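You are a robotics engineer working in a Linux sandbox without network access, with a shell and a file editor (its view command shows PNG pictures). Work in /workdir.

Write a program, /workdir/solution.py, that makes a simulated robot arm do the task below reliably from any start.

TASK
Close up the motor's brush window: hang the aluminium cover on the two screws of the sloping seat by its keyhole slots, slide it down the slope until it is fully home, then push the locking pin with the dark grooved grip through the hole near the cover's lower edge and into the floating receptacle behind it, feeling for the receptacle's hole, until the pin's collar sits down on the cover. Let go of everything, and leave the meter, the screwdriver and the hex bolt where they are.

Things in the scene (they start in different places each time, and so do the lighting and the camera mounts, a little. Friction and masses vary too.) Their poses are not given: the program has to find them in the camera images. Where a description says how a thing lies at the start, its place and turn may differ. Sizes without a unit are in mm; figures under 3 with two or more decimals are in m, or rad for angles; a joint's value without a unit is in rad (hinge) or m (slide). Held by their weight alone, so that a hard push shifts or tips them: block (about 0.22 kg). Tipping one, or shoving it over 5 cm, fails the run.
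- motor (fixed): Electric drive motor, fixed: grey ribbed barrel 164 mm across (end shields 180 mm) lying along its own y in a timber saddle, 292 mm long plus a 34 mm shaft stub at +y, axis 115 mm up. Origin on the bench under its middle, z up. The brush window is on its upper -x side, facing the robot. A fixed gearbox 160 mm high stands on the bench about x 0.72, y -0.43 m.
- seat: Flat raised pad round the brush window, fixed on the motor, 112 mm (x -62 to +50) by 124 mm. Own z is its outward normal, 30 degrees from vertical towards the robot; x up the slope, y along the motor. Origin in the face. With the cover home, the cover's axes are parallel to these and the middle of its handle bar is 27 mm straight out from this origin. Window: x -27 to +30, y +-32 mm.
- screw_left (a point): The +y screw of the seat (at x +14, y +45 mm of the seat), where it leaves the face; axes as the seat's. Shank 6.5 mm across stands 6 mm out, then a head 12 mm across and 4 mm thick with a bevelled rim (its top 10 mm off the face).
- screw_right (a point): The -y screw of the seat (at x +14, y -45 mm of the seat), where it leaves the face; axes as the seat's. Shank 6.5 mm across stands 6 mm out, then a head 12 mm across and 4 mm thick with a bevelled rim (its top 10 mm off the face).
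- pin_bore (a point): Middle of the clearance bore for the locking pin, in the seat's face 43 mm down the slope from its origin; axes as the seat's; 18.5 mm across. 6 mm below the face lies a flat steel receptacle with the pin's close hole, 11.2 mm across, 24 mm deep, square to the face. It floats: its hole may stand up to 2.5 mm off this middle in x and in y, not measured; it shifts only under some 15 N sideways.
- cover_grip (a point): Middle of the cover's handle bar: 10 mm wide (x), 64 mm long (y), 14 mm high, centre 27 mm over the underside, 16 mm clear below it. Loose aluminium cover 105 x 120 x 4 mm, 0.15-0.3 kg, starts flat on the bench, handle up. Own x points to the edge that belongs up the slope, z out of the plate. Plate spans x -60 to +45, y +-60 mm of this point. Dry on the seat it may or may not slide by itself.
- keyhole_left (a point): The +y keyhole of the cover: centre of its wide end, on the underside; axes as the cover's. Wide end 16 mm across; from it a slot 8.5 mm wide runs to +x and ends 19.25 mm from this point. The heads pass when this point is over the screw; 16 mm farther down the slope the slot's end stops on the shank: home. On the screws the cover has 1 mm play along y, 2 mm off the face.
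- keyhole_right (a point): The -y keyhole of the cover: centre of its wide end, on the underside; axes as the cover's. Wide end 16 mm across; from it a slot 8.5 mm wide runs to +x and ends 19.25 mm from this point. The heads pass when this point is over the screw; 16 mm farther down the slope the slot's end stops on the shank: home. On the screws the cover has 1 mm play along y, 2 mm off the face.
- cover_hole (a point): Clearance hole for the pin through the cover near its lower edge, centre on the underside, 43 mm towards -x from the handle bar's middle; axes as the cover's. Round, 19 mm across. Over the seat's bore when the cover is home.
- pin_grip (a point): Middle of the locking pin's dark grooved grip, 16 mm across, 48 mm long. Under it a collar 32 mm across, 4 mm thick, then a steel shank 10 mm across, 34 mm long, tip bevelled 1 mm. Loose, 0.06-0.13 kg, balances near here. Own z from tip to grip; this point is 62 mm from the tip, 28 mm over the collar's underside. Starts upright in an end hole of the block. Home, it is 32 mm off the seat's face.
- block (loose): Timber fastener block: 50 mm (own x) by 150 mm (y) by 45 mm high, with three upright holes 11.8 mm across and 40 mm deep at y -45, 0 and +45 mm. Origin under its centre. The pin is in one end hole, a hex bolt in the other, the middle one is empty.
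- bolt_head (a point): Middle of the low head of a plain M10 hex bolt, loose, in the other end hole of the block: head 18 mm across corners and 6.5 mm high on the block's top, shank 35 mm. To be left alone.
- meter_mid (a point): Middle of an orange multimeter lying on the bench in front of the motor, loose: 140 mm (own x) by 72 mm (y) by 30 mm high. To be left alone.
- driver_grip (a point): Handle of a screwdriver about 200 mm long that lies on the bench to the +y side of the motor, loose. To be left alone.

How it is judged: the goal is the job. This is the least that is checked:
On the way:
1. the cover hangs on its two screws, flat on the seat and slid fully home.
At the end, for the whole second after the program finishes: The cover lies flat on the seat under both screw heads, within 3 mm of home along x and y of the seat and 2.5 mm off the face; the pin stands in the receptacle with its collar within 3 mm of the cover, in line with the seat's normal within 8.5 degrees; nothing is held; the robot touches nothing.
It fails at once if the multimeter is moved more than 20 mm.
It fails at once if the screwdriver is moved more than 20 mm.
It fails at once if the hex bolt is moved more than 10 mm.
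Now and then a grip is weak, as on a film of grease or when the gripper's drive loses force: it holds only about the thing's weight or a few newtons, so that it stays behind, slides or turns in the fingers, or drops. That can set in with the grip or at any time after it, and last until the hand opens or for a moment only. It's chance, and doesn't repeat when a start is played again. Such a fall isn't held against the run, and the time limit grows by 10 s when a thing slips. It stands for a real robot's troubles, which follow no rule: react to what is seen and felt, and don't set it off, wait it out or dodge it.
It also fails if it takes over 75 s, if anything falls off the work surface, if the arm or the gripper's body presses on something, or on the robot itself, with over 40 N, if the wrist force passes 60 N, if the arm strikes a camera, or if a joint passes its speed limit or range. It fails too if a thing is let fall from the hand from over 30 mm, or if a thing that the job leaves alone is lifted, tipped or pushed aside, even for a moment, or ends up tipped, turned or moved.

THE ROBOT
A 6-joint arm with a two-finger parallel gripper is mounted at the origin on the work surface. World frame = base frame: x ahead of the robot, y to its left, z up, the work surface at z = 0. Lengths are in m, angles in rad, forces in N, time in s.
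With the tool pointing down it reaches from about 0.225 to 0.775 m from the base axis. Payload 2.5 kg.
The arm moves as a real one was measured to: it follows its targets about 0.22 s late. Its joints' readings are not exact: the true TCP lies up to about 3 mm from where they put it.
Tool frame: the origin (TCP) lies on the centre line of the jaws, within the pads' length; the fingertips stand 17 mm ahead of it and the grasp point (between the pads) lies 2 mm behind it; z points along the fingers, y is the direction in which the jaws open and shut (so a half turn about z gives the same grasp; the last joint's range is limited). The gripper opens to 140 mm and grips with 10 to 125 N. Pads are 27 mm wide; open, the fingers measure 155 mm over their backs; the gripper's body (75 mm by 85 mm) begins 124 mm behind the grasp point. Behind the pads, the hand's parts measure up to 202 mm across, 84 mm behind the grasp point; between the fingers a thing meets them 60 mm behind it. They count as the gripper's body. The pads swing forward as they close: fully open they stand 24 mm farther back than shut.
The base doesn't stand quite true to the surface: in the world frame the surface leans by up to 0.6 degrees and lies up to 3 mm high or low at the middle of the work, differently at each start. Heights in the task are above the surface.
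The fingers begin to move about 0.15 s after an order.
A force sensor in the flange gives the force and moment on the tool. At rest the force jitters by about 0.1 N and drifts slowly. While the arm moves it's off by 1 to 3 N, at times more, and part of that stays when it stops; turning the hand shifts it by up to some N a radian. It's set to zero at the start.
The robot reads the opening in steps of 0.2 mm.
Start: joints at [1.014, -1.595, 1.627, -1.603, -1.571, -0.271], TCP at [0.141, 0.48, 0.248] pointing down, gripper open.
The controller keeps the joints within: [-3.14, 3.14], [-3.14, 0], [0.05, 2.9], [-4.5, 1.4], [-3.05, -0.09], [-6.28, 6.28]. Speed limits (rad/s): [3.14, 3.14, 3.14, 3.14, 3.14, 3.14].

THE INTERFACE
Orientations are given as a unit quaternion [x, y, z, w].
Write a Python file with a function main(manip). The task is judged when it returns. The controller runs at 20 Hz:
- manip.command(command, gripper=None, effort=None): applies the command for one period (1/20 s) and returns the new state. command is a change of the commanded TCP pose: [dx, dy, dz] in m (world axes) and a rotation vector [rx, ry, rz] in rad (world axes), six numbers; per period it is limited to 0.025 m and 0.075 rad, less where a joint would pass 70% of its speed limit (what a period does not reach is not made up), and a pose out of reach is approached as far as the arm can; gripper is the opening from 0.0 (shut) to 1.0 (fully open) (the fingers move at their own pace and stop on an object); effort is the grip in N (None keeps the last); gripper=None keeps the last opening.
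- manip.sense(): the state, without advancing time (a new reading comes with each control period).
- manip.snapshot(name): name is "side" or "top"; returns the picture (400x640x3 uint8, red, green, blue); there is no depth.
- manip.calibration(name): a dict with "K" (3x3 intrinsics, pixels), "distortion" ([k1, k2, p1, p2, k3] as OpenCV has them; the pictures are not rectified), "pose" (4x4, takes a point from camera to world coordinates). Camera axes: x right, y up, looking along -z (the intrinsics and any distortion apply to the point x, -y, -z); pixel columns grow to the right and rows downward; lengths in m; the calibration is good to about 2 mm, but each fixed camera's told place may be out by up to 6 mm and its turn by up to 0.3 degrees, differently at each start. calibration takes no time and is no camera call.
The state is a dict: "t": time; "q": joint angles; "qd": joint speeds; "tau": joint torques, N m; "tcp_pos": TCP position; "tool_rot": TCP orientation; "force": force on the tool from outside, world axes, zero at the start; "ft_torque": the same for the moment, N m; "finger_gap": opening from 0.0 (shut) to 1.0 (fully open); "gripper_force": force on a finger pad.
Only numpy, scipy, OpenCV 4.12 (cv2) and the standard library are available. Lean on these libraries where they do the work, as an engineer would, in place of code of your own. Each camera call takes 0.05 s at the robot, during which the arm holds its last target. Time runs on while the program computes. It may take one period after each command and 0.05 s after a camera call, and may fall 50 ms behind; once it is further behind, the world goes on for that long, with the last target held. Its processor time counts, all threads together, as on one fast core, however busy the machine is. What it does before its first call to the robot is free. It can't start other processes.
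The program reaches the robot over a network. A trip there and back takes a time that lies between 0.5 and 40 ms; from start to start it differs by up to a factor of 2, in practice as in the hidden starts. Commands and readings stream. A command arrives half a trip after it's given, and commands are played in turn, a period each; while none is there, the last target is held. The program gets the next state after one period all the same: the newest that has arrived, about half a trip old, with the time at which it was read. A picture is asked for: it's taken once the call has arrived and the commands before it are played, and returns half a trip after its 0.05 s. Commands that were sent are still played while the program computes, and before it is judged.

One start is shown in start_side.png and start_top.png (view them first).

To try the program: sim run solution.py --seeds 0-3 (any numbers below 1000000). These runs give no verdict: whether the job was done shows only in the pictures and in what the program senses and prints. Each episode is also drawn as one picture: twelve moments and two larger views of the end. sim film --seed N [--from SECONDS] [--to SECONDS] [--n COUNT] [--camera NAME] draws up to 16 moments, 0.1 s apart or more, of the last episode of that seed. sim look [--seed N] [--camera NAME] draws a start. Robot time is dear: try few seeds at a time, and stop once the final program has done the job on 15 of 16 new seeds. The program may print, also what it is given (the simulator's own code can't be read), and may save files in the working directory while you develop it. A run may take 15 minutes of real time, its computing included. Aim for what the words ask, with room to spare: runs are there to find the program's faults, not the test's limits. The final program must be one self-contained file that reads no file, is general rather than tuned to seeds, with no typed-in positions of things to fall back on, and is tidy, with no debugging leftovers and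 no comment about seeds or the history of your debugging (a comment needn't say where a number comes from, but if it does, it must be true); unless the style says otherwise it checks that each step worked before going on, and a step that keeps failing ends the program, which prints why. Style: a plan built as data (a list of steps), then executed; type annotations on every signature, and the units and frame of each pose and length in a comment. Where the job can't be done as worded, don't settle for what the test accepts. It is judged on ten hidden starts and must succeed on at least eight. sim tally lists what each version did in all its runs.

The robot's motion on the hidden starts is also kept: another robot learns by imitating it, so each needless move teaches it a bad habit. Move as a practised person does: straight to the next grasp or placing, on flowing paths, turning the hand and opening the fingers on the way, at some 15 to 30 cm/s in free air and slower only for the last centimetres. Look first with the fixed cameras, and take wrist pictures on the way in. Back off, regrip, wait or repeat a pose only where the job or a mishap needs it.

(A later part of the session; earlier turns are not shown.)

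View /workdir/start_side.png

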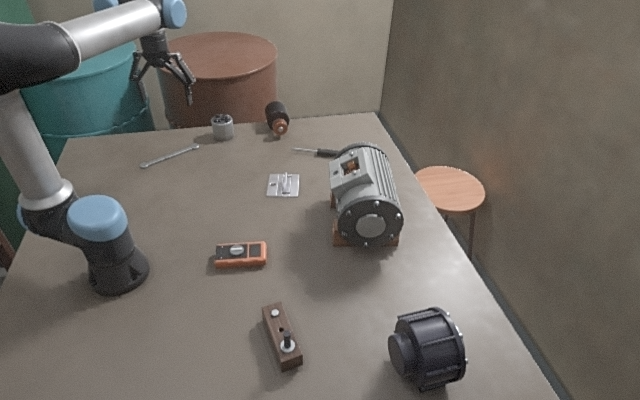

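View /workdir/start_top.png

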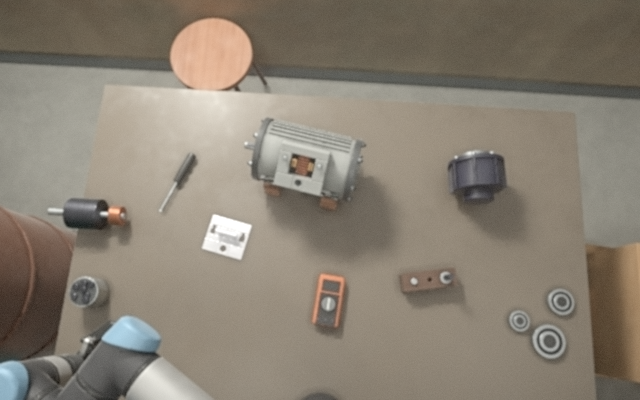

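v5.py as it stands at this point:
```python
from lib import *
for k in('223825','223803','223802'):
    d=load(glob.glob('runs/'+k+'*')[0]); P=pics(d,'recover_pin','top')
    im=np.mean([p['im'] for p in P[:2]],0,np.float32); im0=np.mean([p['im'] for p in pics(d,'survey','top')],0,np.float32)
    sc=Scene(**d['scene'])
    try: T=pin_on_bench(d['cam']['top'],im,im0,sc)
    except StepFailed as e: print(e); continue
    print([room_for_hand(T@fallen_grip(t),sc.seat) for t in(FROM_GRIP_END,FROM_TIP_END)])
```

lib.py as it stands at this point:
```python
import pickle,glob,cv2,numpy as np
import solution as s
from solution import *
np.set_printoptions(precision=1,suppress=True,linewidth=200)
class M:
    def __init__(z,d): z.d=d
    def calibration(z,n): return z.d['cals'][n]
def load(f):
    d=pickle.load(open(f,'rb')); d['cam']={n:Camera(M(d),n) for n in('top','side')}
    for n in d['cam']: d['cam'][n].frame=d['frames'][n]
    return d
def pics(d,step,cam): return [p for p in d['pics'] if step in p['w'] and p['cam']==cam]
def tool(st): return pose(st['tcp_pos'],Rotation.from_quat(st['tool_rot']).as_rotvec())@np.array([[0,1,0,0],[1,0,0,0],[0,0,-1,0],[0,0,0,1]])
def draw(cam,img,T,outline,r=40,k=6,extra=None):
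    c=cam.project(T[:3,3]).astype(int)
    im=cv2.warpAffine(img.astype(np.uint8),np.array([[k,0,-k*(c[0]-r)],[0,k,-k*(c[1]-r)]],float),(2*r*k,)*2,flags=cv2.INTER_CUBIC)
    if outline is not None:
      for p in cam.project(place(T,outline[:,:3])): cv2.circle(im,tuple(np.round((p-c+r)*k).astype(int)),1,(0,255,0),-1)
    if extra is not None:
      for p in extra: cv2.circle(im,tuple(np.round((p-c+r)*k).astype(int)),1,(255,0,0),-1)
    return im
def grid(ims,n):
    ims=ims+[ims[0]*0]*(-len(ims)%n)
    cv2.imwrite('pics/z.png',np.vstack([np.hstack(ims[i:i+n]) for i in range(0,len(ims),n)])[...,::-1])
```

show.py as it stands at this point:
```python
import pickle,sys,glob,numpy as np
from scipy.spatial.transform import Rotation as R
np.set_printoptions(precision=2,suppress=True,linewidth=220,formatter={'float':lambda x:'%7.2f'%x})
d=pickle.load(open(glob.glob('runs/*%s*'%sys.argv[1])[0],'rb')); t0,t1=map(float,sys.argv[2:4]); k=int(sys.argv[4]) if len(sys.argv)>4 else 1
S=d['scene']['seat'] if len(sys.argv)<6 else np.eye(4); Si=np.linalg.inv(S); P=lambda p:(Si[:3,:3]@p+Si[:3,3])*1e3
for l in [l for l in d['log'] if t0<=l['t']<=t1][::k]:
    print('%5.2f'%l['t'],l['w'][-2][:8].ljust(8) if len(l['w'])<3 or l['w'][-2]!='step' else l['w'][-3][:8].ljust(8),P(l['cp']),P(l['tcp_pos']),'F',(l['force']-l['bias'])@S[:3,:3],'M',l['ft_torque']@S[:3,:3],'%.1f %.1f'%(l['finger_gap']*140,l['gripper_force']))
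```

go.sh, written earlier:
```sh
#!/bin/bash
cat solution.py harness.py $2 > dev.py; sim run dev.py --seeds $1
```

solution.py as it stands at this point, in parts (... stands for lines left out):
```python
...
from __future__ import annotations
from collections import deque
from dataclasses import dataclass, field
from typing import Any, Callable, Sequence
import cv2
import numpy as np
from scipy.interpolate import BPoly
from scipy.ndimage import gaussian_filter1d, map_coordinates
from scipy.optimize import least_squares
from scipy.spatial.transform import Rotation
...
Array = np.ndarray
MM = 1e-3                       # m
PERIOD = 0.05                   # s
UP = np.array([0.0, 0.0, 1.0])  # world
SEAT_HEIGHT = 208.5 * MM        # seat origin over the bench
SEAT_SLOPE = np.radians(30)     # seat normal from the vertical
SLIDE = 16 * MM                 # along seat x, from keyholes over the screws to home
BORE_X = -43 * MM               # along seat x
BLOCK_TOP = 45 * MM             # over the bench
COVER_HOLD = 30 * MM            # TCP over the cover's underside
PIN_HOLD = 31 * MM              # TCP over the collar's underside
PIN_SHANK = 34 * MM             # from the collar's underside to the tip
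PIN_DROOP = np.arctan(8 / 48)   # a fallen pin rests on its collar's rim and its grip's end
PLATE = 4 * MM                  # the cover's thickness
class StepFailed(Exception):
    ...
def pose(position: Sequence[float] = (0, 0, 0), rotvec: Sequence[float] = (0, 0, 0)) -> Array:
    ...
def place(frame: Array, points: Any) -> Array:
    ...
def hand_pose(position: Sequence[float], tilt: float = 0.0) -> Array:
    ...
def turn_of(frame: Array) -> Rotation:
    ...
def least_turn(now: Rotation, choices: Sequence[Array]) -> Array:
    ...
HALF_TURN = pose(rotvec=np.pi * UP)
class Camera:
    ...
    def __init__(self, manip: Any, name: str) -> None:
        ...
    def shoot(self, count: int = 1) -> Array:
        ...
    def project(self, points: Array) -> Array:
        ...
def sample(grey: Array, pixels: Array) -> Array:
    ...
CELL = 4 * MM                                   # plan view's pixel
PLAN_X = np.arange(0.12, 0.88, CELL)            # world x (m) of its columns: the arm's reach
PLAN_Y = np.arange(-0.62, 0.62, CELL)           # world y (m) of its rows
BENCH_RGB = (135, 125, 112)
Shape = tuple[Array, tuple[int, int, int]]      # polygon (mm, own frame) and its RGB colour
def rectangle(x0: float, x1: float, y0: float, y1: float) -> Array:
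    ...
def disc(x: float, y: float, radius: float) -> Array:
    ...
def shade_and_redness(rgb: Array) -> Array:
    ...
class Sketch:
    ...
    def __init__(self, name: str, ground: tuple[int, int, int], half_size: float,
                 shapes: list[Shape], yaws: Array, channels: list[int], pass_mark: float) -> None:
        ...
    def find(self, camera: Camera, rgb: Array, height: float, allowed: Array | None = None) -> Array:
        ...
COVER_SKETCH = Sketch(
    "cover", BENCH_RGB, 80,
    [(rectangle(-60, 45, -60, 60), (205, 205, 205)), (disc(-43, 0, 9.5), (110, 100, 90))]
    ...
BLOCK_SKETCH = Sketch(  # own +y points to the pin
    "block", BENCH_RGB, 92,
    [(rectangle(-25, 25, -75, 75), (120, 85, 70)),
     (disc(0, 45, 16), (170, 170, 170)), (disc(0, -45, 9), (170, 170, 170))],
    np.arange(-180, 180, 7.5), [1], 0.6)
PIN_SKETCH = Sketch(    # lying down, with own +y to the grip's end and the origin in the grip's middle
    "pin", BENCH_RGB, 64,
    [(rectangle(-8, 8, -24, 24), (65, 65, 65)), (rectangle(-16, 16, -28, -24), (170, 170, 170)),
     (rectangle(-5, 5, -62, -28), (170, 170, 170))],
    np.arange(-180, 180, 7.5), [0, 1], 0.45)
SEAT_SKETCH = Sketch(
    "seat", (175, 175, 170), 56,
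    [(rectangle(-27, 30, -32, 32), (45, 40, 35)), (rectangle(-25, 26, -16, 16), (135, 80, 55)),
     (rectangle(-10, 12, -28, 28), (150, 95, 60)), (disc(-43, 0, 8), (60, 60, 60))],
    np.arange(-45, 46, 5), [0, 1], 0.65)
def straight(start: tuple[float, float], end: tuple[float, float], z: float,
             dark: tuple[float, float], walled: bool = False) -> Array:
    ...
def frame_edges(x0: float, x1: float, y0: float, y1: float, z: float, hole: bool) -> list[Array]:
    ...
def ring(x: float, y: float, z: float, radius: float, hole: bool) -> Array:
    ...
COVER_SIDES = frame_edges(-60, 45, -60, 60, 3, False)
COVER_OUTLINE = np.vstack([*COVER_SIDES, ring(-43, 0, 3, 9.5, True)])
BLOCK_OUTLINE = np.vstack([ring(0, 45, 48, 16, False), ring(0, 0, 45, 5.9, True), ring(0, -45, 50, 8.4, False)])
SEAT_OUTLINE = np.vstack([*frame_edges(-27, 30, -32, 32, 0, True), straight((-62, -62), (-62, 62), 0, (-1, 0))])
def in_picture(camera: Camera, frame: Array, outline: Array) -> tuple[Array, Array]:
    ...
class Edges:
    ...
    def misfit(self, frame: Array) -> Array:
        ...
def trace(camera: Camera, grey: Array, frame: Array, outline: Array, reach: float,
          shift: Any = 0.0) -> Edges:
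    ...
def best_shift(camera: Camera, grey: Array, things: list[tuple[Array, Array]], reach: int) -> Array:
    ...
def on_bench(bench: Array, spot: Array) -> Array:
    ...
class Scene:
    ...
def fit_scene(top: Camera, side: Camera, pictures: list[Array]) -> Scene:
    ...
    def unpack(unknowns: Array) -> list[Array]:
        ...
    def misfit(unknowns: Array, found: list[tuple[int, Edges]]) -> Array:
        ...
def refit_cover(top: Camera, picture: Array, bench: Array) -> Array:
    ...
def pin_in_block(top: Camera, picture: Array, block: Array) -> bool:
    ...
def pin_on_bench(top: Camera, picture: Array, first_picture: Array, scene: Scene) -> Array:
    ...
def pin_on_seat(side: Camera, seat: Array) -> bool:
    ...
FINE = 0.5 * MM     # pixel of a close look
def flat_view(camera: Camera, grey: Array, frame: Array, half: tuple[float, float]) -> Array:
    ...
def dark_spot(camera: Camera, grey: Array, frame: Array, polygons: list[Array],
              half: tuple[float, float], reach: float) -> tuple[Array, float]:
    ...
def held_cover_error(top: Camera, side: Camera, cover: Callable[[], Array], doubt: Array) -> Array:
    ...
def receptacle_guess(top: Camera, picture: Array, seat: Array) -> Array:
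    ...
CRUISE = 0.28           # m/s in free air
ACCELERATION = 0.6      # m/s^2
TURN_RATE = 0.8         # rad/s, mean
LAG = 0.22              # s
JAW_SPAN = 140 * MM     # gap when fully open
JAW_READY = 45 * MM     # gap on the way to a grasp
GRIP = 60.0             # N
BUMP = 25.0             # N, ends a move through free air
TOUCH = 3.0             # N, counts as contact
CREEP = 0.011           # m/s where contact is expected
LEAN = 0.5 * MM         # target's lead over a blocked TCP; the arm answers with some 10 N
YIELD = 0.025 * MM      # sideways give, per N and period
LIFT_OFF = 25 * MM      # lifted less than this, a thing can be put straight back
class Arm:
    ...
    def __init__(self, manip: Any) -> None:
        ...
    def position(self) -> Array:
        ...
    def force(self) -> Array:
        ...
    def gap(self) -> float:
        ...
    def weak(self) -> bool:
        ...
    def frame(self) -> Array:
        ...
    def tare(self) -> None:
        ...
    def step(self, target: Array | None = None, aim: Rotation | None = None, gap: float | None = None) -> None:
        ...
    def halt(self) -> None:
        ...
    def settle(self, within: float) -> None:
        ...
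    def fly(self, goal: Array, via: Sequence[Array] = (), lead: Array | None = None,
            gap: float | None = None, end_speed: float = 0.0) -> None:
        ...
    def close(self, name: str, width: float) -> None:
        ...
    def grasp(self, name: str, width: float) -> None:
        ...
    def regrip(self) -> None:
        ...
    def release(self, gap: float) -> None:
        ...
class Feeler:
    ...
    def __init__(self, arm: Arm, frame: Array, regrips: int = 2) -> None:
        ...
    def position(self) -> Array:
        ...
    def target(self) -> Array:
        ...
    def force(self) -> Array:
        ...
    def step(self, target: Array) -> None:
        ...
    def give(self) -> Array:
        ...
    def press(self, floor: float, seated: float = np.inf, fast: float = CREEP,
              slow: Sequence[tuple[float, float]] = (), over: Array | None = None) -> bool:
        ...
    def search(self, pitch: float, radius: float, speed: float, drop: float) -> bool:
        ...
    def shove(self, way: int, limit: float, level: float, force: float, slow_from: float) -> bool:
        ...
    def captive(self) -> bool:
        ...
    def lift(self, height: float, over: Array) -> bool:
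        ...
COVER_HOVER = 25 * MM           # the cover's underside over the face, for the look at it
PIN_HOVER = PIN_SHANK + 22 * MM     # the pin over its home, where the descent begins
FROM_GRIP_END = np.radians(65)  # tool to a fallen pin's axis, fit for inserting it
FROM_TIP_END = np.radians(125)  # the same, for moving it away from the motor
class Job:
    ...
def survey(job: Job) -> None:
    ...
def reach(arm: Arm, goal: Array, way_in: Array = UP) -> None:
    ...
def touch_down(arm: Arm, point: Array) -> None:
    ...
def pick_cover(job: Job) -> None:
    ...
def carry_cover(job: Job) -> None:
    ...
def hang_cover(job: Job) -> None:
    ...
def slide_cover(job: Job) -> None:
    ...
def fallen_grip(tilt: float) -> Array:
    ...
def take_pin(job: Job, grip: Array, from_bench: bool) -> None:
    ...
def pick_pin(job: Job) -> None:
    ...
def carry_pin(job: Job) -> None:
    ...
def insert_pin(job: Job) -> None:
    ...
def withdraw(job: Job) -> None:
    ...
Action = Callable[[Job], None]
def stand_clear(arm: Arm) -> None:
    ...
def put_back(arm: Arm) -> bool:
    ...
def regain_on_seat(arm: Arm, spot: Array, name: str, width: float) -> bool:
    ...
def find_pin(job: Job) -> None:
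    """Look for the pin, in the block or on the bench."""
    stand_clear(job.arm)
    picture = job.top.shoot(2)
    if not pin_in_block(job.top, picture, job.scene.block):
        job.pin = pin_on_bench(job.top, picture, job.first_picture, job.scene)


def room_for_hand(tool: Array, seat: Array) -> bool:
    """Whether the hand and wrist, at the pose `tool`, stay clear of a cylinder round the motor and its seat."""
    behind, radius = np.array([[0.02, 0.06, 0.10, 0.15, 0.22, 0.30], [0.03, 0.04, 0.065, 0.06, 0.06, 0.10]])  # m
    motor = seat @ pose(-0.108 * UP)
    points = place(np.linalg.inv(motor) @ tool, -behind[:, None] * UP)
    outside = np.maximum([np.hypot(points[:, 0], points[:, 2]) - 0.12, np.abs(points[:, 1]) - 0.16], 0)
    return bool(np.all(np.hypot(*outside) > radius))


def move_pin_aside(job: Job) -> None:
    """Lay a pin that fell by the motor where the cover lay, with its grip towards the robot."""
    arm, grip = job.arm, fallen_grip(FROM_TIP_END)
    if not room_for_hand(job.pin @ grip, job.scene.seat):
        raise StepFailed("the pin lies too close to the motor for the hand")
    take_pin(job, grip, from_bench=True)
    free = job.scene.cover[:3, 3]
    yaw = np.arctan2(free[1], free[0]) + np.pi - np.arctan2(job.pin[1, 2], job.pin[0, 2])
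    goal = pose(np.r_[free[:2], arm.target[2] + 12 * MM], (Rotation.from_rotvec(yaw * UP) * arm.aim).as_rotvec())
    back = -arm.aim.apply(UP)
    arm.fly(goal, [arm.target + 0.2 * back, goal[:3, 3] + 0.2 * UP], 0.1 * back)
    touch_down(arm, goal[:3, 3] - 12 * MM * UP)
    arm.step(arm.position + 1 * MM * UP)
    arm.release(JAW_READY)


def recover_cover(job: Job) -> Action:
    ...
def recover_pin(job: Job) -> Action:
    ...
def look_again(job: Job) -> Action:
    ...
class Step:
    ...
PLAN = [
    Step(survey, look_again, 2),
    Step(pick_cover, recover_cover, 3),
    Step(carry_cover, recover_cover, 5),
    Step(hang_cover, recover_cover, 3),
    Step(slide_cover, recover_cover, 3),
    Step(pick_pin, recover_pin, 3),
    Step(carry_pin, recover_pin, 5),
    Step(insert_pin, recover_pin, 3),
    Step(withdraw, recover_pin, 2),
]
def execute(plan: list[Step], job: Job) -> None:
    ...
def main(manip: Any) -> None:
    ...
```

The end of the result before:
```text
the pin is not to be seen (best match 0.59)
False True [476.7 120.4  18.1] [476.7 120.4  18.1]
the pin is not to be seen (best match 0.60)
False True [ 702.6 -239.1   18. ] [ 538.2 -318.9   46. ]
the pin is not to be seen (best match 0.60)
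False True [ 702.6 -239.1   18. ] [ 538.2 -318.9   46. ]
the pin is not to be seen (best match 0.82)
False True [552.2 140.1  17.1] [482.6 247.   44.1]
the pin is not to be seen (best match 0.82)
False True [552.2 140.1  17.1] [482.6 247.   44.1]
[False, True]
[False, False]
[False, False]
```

```bash
cd /workdir; python3 - <<'E'
s=open('solution.py').read()
a=s.index("def room_for_hand"); b=s.index("def move_pin_aside")
s=s[:a]+'''def room_for_hand(tool: Array, seat: Array) -> bool:
    """Whether the hand and wrist, at the pose `tool`, stay outside cylinders round the motor and its seat."""
    # Half thickness, half width and place along the tool's z (mm) of sections from fingertips to wrist.
    sections = np.array([(14, 32, 15), (16, 50, -45), (20, 80, -85), (38, 45, -125), (42, 42, -200), (70, 70, -300)])
    signs = np.array([(x, y, 1) for x in (-1, 0, 1) for y in (-1, 0, 1)])
    motor = seat @ pose(-108 * MM * UP)
    points = place(np.linalg.inv(motor) @ tool, (sections[:, None] * signs).reshape(-1, 3) * MM)
    across, along = np.hypot(points[:, 0], points[:, 2]) / MM, np.abs(points[:, 1]) / MM
    return not np.any((across < 98) & (along < 160) | (across < 130) & (along < 70))


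'''+s[b:]
open('solution.py','w').write(s)
E
python3 v5.py; (cat drop.py; echo "_DROPS=[('carry_pin',19)]") > h1.py; ./go.sh 12-13 h1.py
cat > weak.py <<'E'
_cnt={}; _st={'on':False}
def _HOOK(p,w,g,e):
    k=w[1] if len(w)>1 else ''; _cnt[k]=_cnt.get(k,0)+1
    if g is not None and g>0: _st['on']=False
    if (k,_cnt[k]) in _WEAK: _st['on']=True
    return g,(10 if _st['on'] else e)
E
(cat weak.py; echo "_WEAK=[('carry_cover',2),('carry_cover',30),('carry_pin',2),('carry_pin',30)]") > h2.py; ./go.sh 14-14 h2.py
```

```text
[True, True]
[False, False]
[False, False]
seed 12: ran (26.52 s, 1.53 s of it while the program computed)
  peaks (forces smoothed over 0.04 s; joint_speed as a share of its limit): {'wrist_N': 16.26, 'joint_speed': 0.3}
  printed:
    carry_pin: the pin slipped out of the fingers
    carry_pin: the pin lies too close to the motor for the hand
    carry_pin: the pin lies too close to the motor for the hand
    carry_pin: the pin lies too close to the motor for the hand
    carry_pin: the pin lies too close to the motor for the hand
    Giving up: carry_pin keeps failing.
    runs/223997_06350758.pkl pick_cover@0.9 carry_cover@4.9 hang_cover@7.3 slide_cover@9.4 pick_pin@11.2 carry_pin@13.8 recover_pin@15.2
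    ['WEAK carry_pin@14.80 0N', 'end @15.15 0N'] peak 18 at 9.3
    {'hole': [-0.6, 1.7], 'seat_shift': [5.6, 0.0, -2.5]}
seed 13: ran (25.42 s, 1.03 s of it while the program computed)
  peaks (forces smoothed over 0.04 s; joint_speed as a share of its limit): {'wrist_N': 10.43, 'joint_speed': 0.26}
  printed:
    carry_pin: the grip on the pin is weak
    carry_pin: the pin slipped out of the fingers
    carry_pin: the pin is not to be seen (best match 0.34)
    carry_pin: the pin is not to be seen (best match 0.35)
    carry_pin: the pin is not to be seen (best match 0.35)
    Giving up: carry_pin keeps failing.
    runs/224006_06890769.pkl pick_cover@0.6 carry_cover@4.8 hang_cover@7.0 slide_cover@9.2 pick_pin@10.8 carry_pin@13.8 recover_pin@14.2 pick_pin@15.2 carry_pin@15.7 recover_pin@16.7
    ['WEAK carry_pin@14.03 38N', 'end @15.03 36N', 'WEAK carry_pin@16.38 0N', 'end @16.73 0N'] peak 17 at 13.7
    {'hole': [-0.6, 1.7], 'seat_shift': [1.1, 0.0, 0.6]}
seed 12 drawn, picture: /workdir/pics/film_29_12.png
seed 13 drawn, picture: /workdir/pics/film_29_13.png
2 run
seed 14: ran (24.59 s, 0.65 s of it while the program computed)
  peaks (forces smoothed over 0.04 s; joint_speed as a share of its limit): {'wrist_N': 18.78, 'joint_speed': 0.3}
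  printed:
    Done: the cover is home and the pin is in.
    runs/224060_06611307.pkl pick_cover@0.9 carry_cover@3.7 hang_cover@6.3 slide_cover@8.4 pick_pin@10.0 carry_pin@12.7 insert_pin@14.7 insert_pin/search@16.5 insert_pin@20.4 withdraw@22.3
    [] peak 20 at 21.9
    {'hole': [-0.6, -2.0], 'seat_shift': [3.3, -0.0, -0.0]}
seed 14 drawn, picture: /workdir/pics/film_30_14.png
1 run
```

```bash
cd /workdir; cat > v5.py <<'E'
from lib import *
ims=[]
for k in('223997','224006'):
    d=load(glob.glob('runs/'+k+'*')[0]); P=pics(d,'recover_pin','top')
    im=np.mean([p['im'] for p in P[:2]],0,np.float32); im0=np.mean([p['im'] for p in pics(d,'survey','top')],0,np.float32)
    ch=cv2.GaussianBlur(np.log((im.mean(2) + 8) / (im0.mean(2) + 8)), (0, 0), 0.8)
    for v in(np.dstack([128+400*(ch-np.median(ch))]*3),im): ims.append(cv2.resize(v[80:330,140:440].clip(0,255).astype(np.uint8),None,fx=3,fy=3,interpolation=cv2.INTER_CUBIC))
    motor=d['scene']['seat']@pose(-.108*UP); tool=d['extra']['pin']@fallen_grip(FROM_TIP_END)
    p=place(np.linalg.inv(motor)@tool,np.array([[0,0,z] for z in(15,-45,-85,-125,-200)])*MM)*1e3; print(np.hypot(p[:,0],p[:,2]),p[:,1],tool[:3,2:]*100,motor[:3,3]*1e3)
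grid(ims,2)
E
python3 v5.py; python3 show.py 224006 13.8 15.8 2 w;  python3 show.py 224060 16.3 20.5 3
```

View /workdir/pics/z.png

```text
[154.9 148.2 156.8 174.3 223.3] [116.3 112.1 109.3 106.6 101.4] [[ 44.1  59.1]
 [ -0.5  14. ]
 [-89.8   2.4]] [689.4   7.7 117.8]
[397.  400.9 405.1 410.5 423.9] [239.9 190.7 158.  125.2  63.8] [[10.2 37.9]
 [81.4 29.8]
 [57.2  7.8]] [743.2  22.6 115.4]
13.83 fly      [ 381.34  309.61   80.91] [ 381.63  309.72   77.00] F [   1.39   -0.77   11.13] M [  -0.19    0.28    0.02] 13.5 58.6
13.93 fly      [ 381.34  309.61   91.41] [ 381.22  309.55   77.88] F [   1.49   -0.53    3.77] M [  -0.01    0.01    0.01] 13.3 58.3
14.03 fly      [ 381.34  309.61  107.91] [ 381.15  309.53   82.67] F [   2.05   -0.07    2.98] M [   0.01   -0.00    0.02] 14.1 38.4
14.13 halt     [ 381.15  309.53   82.67] [ 381.56  309.71   91.27] F [   1.67   -0.55    6.39] M [   0.03   -0.00    0.02] 14.3 36.4
14.23 settle   [ 381.15  309.53   82.67] [ 381.59  309.73   89.97] F [   1.61   -0.15    3.79] M [   0.01   -0.00    0.02] 14.3 36.3
14.33 settle   [ 381.15  309.53   82.67] [ 381.19  309.55   86.20] F [   1.77   -0.12    3.25] M [   0.01   -0.00    0.00] 14.3 36.3
14.43 settle   [ 381.15  309.53   82.67] [ 381.10  309.50   84.19] F [   2.41    0.11    3.97] M [   0.00    0.00    0.03] 14.3 36.3
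14.53 press    [ 381.34  309.61   81.67] [ 381.09  309.50   83.27] F [   0.31   -0.19   -0.32] M [   0.01   -0.00    0.03] 14.3 36.3
14.63 press    [ 381.34  309.61   79.67] [ 381.15  309.53   82.63] F [   0.28   -0.20   -0.21] M [   0.02    0.00    0.03] 14.3 36.3
14.73 press    [ 381.34  309.61   77.67] [ 381.22  309.57   81.44] F [  -0.25   -0.62    0.50] M [   0.00   -0.01    0.03] 14.3 36.3
14.83 press    [ 381.34  309.61   75.67] [ 381.26  309.58   79.81] F [  -0.64   -0.84    0.86] M [  -0.01    0.00    0.01] 14.3 36.3
14.93 press    [ 381.34  309.61   73.67] [ 381.28  309.58   77.96] F [  -0.74   -0.43    0.57] M [  -0.01    0.01    0.01] 14.3 36.3
15.03 release  [ 381.34  309.61   72.67] [ 381.41  309.66   76.21] F [  -1.56   -0.43    5.59] M [  -0.04    0.33    0.01] 14.3 36.4
15.13 release  [ 381.34  309.61   72.67] [ 381.44  309.72   74.60] F [  -1.06    0.25    5.27] M [   0.03    0.30    0.02] 14.3 36.4
15.23 fly      [ 381.34  309.61   74.17] [ 381.33  309.61   73.45] F [  -0.09    0.09    1.41] M [  -0.01   -0.00    0.02] 29.6 0.0
15.33 fly      [ 381.34  309.61   76.36] [ 381.25  309.57   73.35] F [  -0.24    0.05    1.29] M [  -0.01    0.00    0.01] 30.1 0.0
15.43 close    [ 381.34  309.61   76.41] [ 381.33  309.61   74.57] F [  -0.15    0.02    1.55] M [  -0.00   -0.00    0.02] 30.1 0.0
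15.53 close    [ 381.34  309.61   76.41] [ 381.36  309.63   75.55] F [  -0.42    0.09    1.22] M [   0.01    0.01    0.00] 30.1 0.0
15.63 close    [ 381.34  309.61   76.41] [ 381.51  309.66   76.20] F [   0.38   -0.57    1.70] M [   0.02   -0.16    0.01] 13.5 58.3
15.73 fly      [ 381.34  309.61   77.91] [ 381.36  309.62   76.26] F [  -0.43   -0.41    0.52] M [   0.02   -0.02    0.01] 13.5 58.3
16.32 press    [ -40.57   -1.92   57.79] [ -39.80   -2.34   58.33] F [  -2.01    1.00   14.83] M [   0.36    1.89   -0.01] 13.3 59.6
16.48 search   [ -40.81   -2.52   57.90] [ -39.92   -2.27   58.43] F [  -1.11    0.20   11.83] M [   0.12    1.44   -0.00] 13.3 59.3
16.62 search   [ -40.31   -3.51   57.90] [ -40.05   -2.45   58.49] F [  -0.02    1.00   10.67] M [   0.42    1.09    0.00] 13.3 59.1
16.77 search   [ -39.13   -3.67   57.90] [ -39.88   -3.06   58.50] F [  -0.63    1.82   11.49] M [   0.72    1.41   -0.00] 13.3 59.2
16.93 search   [ -38.18   -2.91   57.90] [ -39.22   -3.56   58.49] F [  -1.35    0.79   11.92] M [   0.47    1.81   -0.00] 13.3 59.3
17.07 search   [ -37.95   -1.68   57.90] [ -38.41   -3.49   58.50] F [  -1.74   -0.43   11.11] M [  -0.16    1.92   -0.01] 13.3 59.2
17.23 search   [ -38.51   -0.54   57.91] [ -37.86   -2.77   58.51] F [  -0.81   -1.55    9.23] M [  -0.61    1.45   -0.01] 13.3 59.0
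17.38 search   [ -39.61    0.10   57.92] [ -37.90   -1.67   58.52] F [  -0.00   -1.24    8.13] M [  -0.57    1.01   -0.00] 13.3 58.9
17.52 search   [ -40.90    0.08   57.92] [ -38.61   -0.73   58.49] F [   1.02   -0.78    7.37] M [  -0.35    0.78    0.00] 13.3 58.8
17.68 search   [ -42.02   -0.57   57.92] [ -39.68   -0.34   58.47] F [   1.25   -0.57    6.90] M [  -0.13    0.74   -0.00] 13.3 58.8
17.82 search   [ -42.70   -1.68   57.92] [ -40.75   -0.54   58.49] F [   0.57    0.84    7.87] M [   0.18    0.66   -0.00] 13.3 58.9
17.98 search   [ -42.84   -2.97   57.92] [ -41.57   -1.28   58.52] F [   0.81    1.24    8.97] M [   0.47    0.77   -0.01] 13.3 59.0
18.12 search   [ -42.40   -4.21   57.92] [ -42.00   -2.36   58.53] F [   0.67    1.46    9.65] M [   0.67    1.00    0.00] 13.3 59.1
18.27 search   [ -41.50   -5.16   57.93] [ -41.94   -3.56   58.52] F [  -0.56    1.70   10.86] M [   0.73    1.30   -0.00] 13.3 59.2
18.43 search   [ -40.30   -5.68   57.93] [ -41.40   -4.66   58.53] F [  -1.27    1.57   11.24] M [   0.66    1.59    0.00] 13.3 59.2
18.57 search   [ -38.98   -5.71   57.93] [ -40.47   -5.35   58.50] F [  -2.31    2.15   11.78] M [   0.76    1.93   -0.00] 13.3 59.3
18.73 search   [ -37.75   -5.26   57.93] [ -39.38   -5.59   58.49] F [  -2.86    2.91   13.32] M [   1.07    2.26   -0.02] 13.3 59.4
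18.88 search   [ -36.75   -4.39   57.93] [ -38.13   -5.45   58.50] F [  -3.15    2.09   12.96] M [   0.79    2.31   -0.02] 13.3 59.4
19.02 search   [ -36.12   -3.23   57.93] [ -37.27   -4.99   58.48] F [  -4.92    1.15   13.80] M [   0.53    2.85   -0.02] 13.3 59.5
19.18 search   [ -35.91   -1.92   57.93] [ -36.37   -4.13   58.50] F [  -3.33   -0.42   12.03] M [   0.01    2.25   -0.02] 13.3 59.3
19.32 search   [ -36.14   -0.62   57.93] [ -35.81   -3.12   58.54] F [  -1.22   -1.55    9.50] M [  -0.56    1.63   -0.01] 13.3 59.1
19.48 search   [ -36.76    0.48   57.95] [ -35.67   -1.85   58.55] F [   0.15   -1.71    8.53] M [  -0.59    1.11    0.00] 13.3 58.9
19.62 search   [ -37.68    1.36   57.95] [ -36.03   -0.61   58.53] F [   0.20   -1.25    7.40] M [  -0.50    0.92   -0.00] 13.3 58.9
19.77 search   [ -38.85    1.93   57.95] [ -36.78    0.47   58.47] F [   0.85   -1.45    6.25] M [  -0.35    0.82    0.01] 13.3 58.7
19.93 search   [ -40.27    2.19   57.95] [ -38.39    1.48   57.95] F [   0.05    0.00   -0.31] M [   0.01    1.18   -0.00] 13.3 58.1
20.07 press    [ -38.39    1.48   56.85] [ -39.19    1.87   57.85] F [   0.17   -0.24   -0.11] M [   0.01    1.03   -0.00] 13.3 58.1
20.23 press    [ -38.39    1.48   55.20] [ -38.83    1.65   57.19] F [  -0.22   -0.38   -0.11] M [   0.02    1.16    0.00] 13.3 58.1
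20.38 press    [ -38.39    1.48   53.55] [ -38.64    1.54   55.86] F [  -0.39   -0.33    0.19] M [   0.00    1.16    0.00] 13.3 58.1
```

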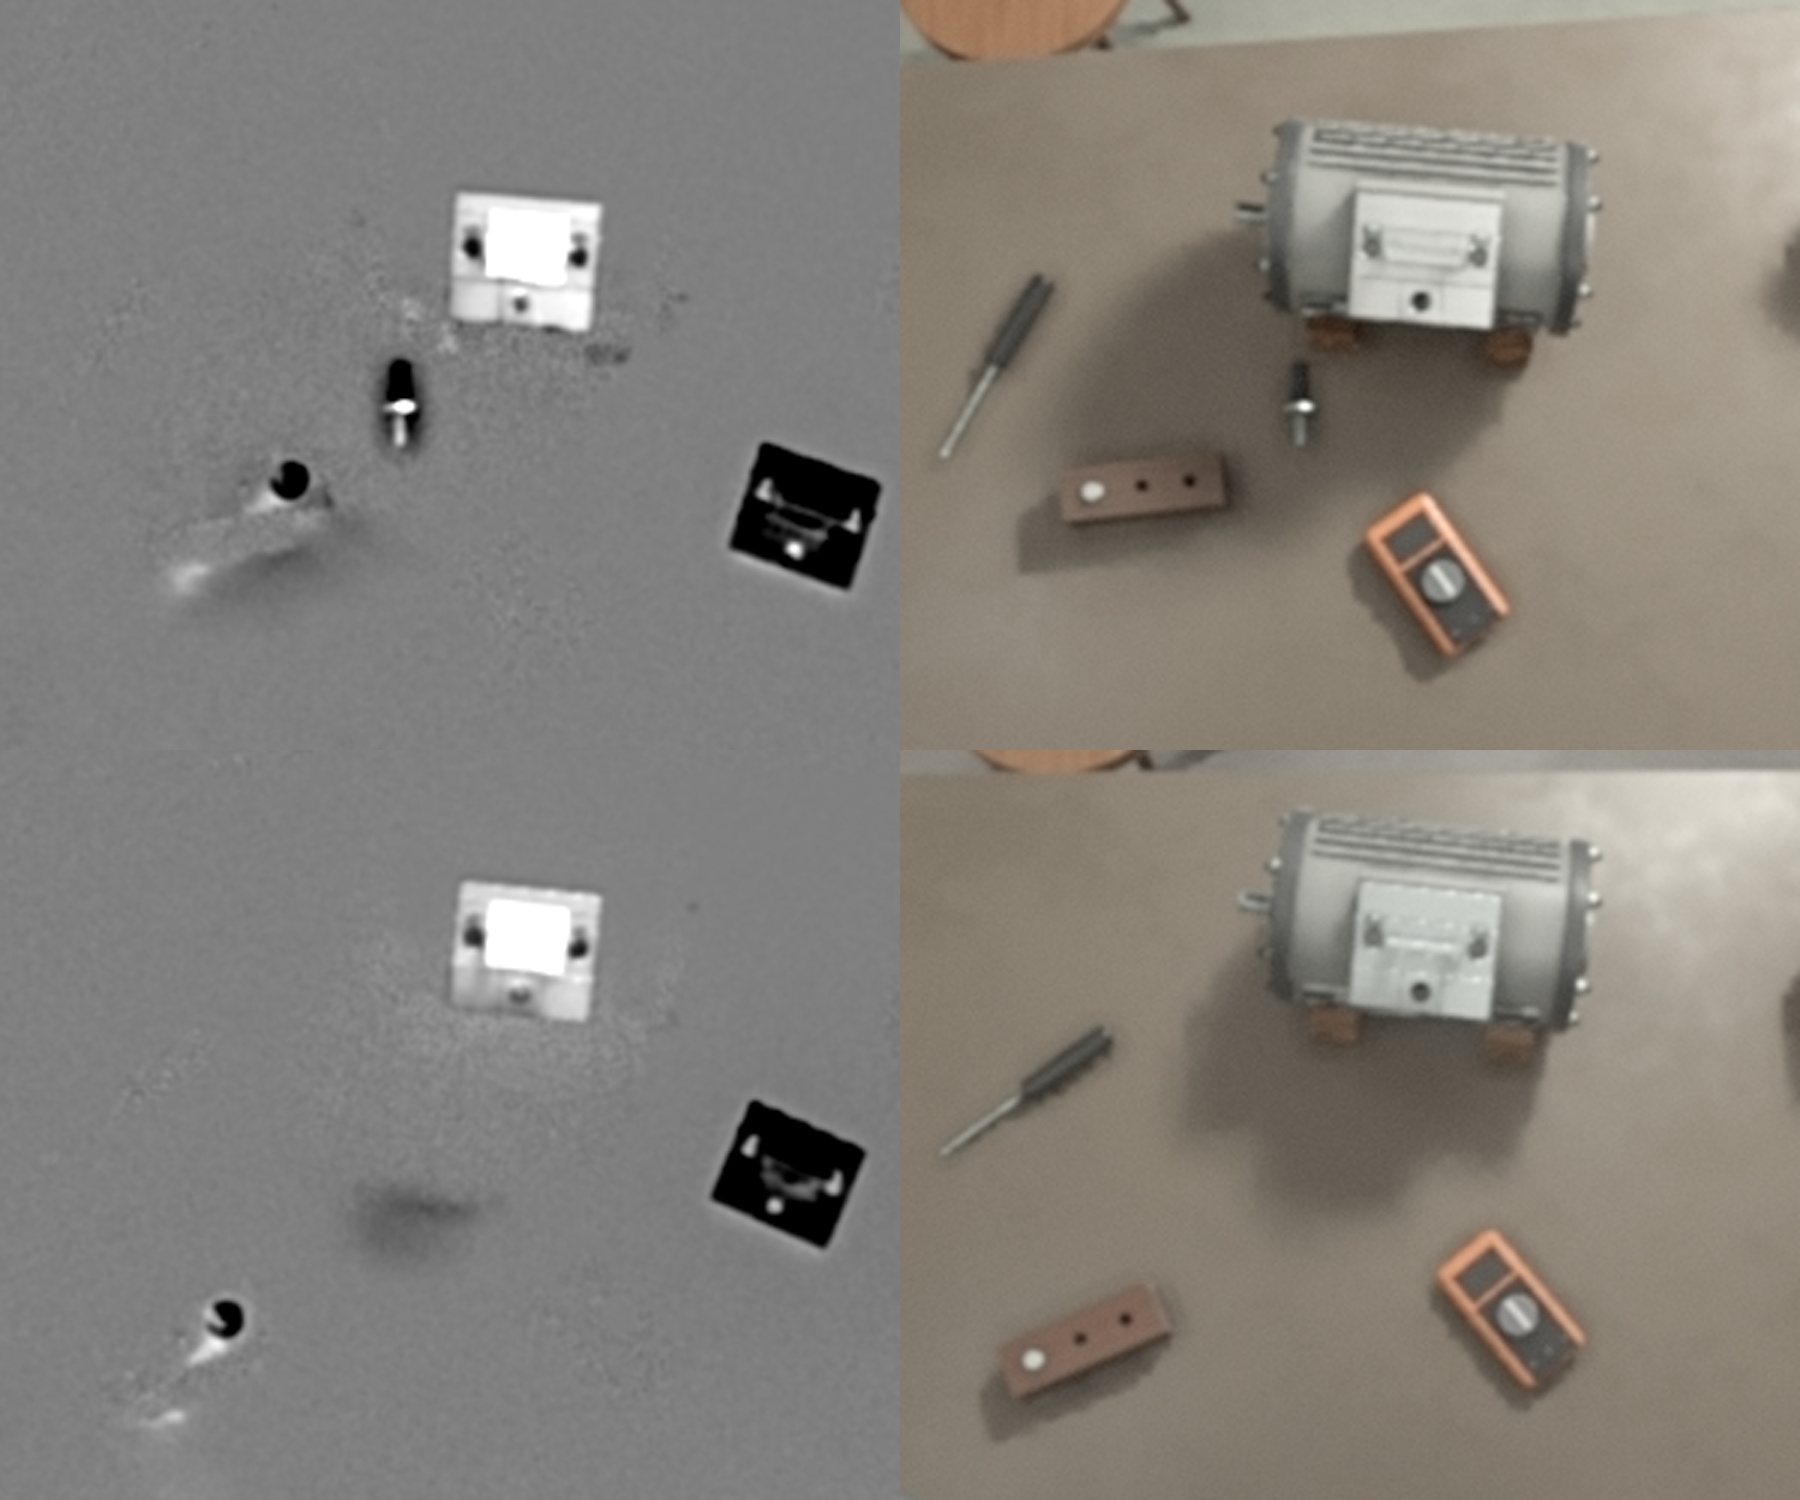

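```bash
cd /workdir; sim film --seed 13 --from 16.3 --to 19.3 --n 16 --camera side
```

View /workdir/pics/film_29_13.png

```text
picture: /workdir/pics/part_0_13.png
```

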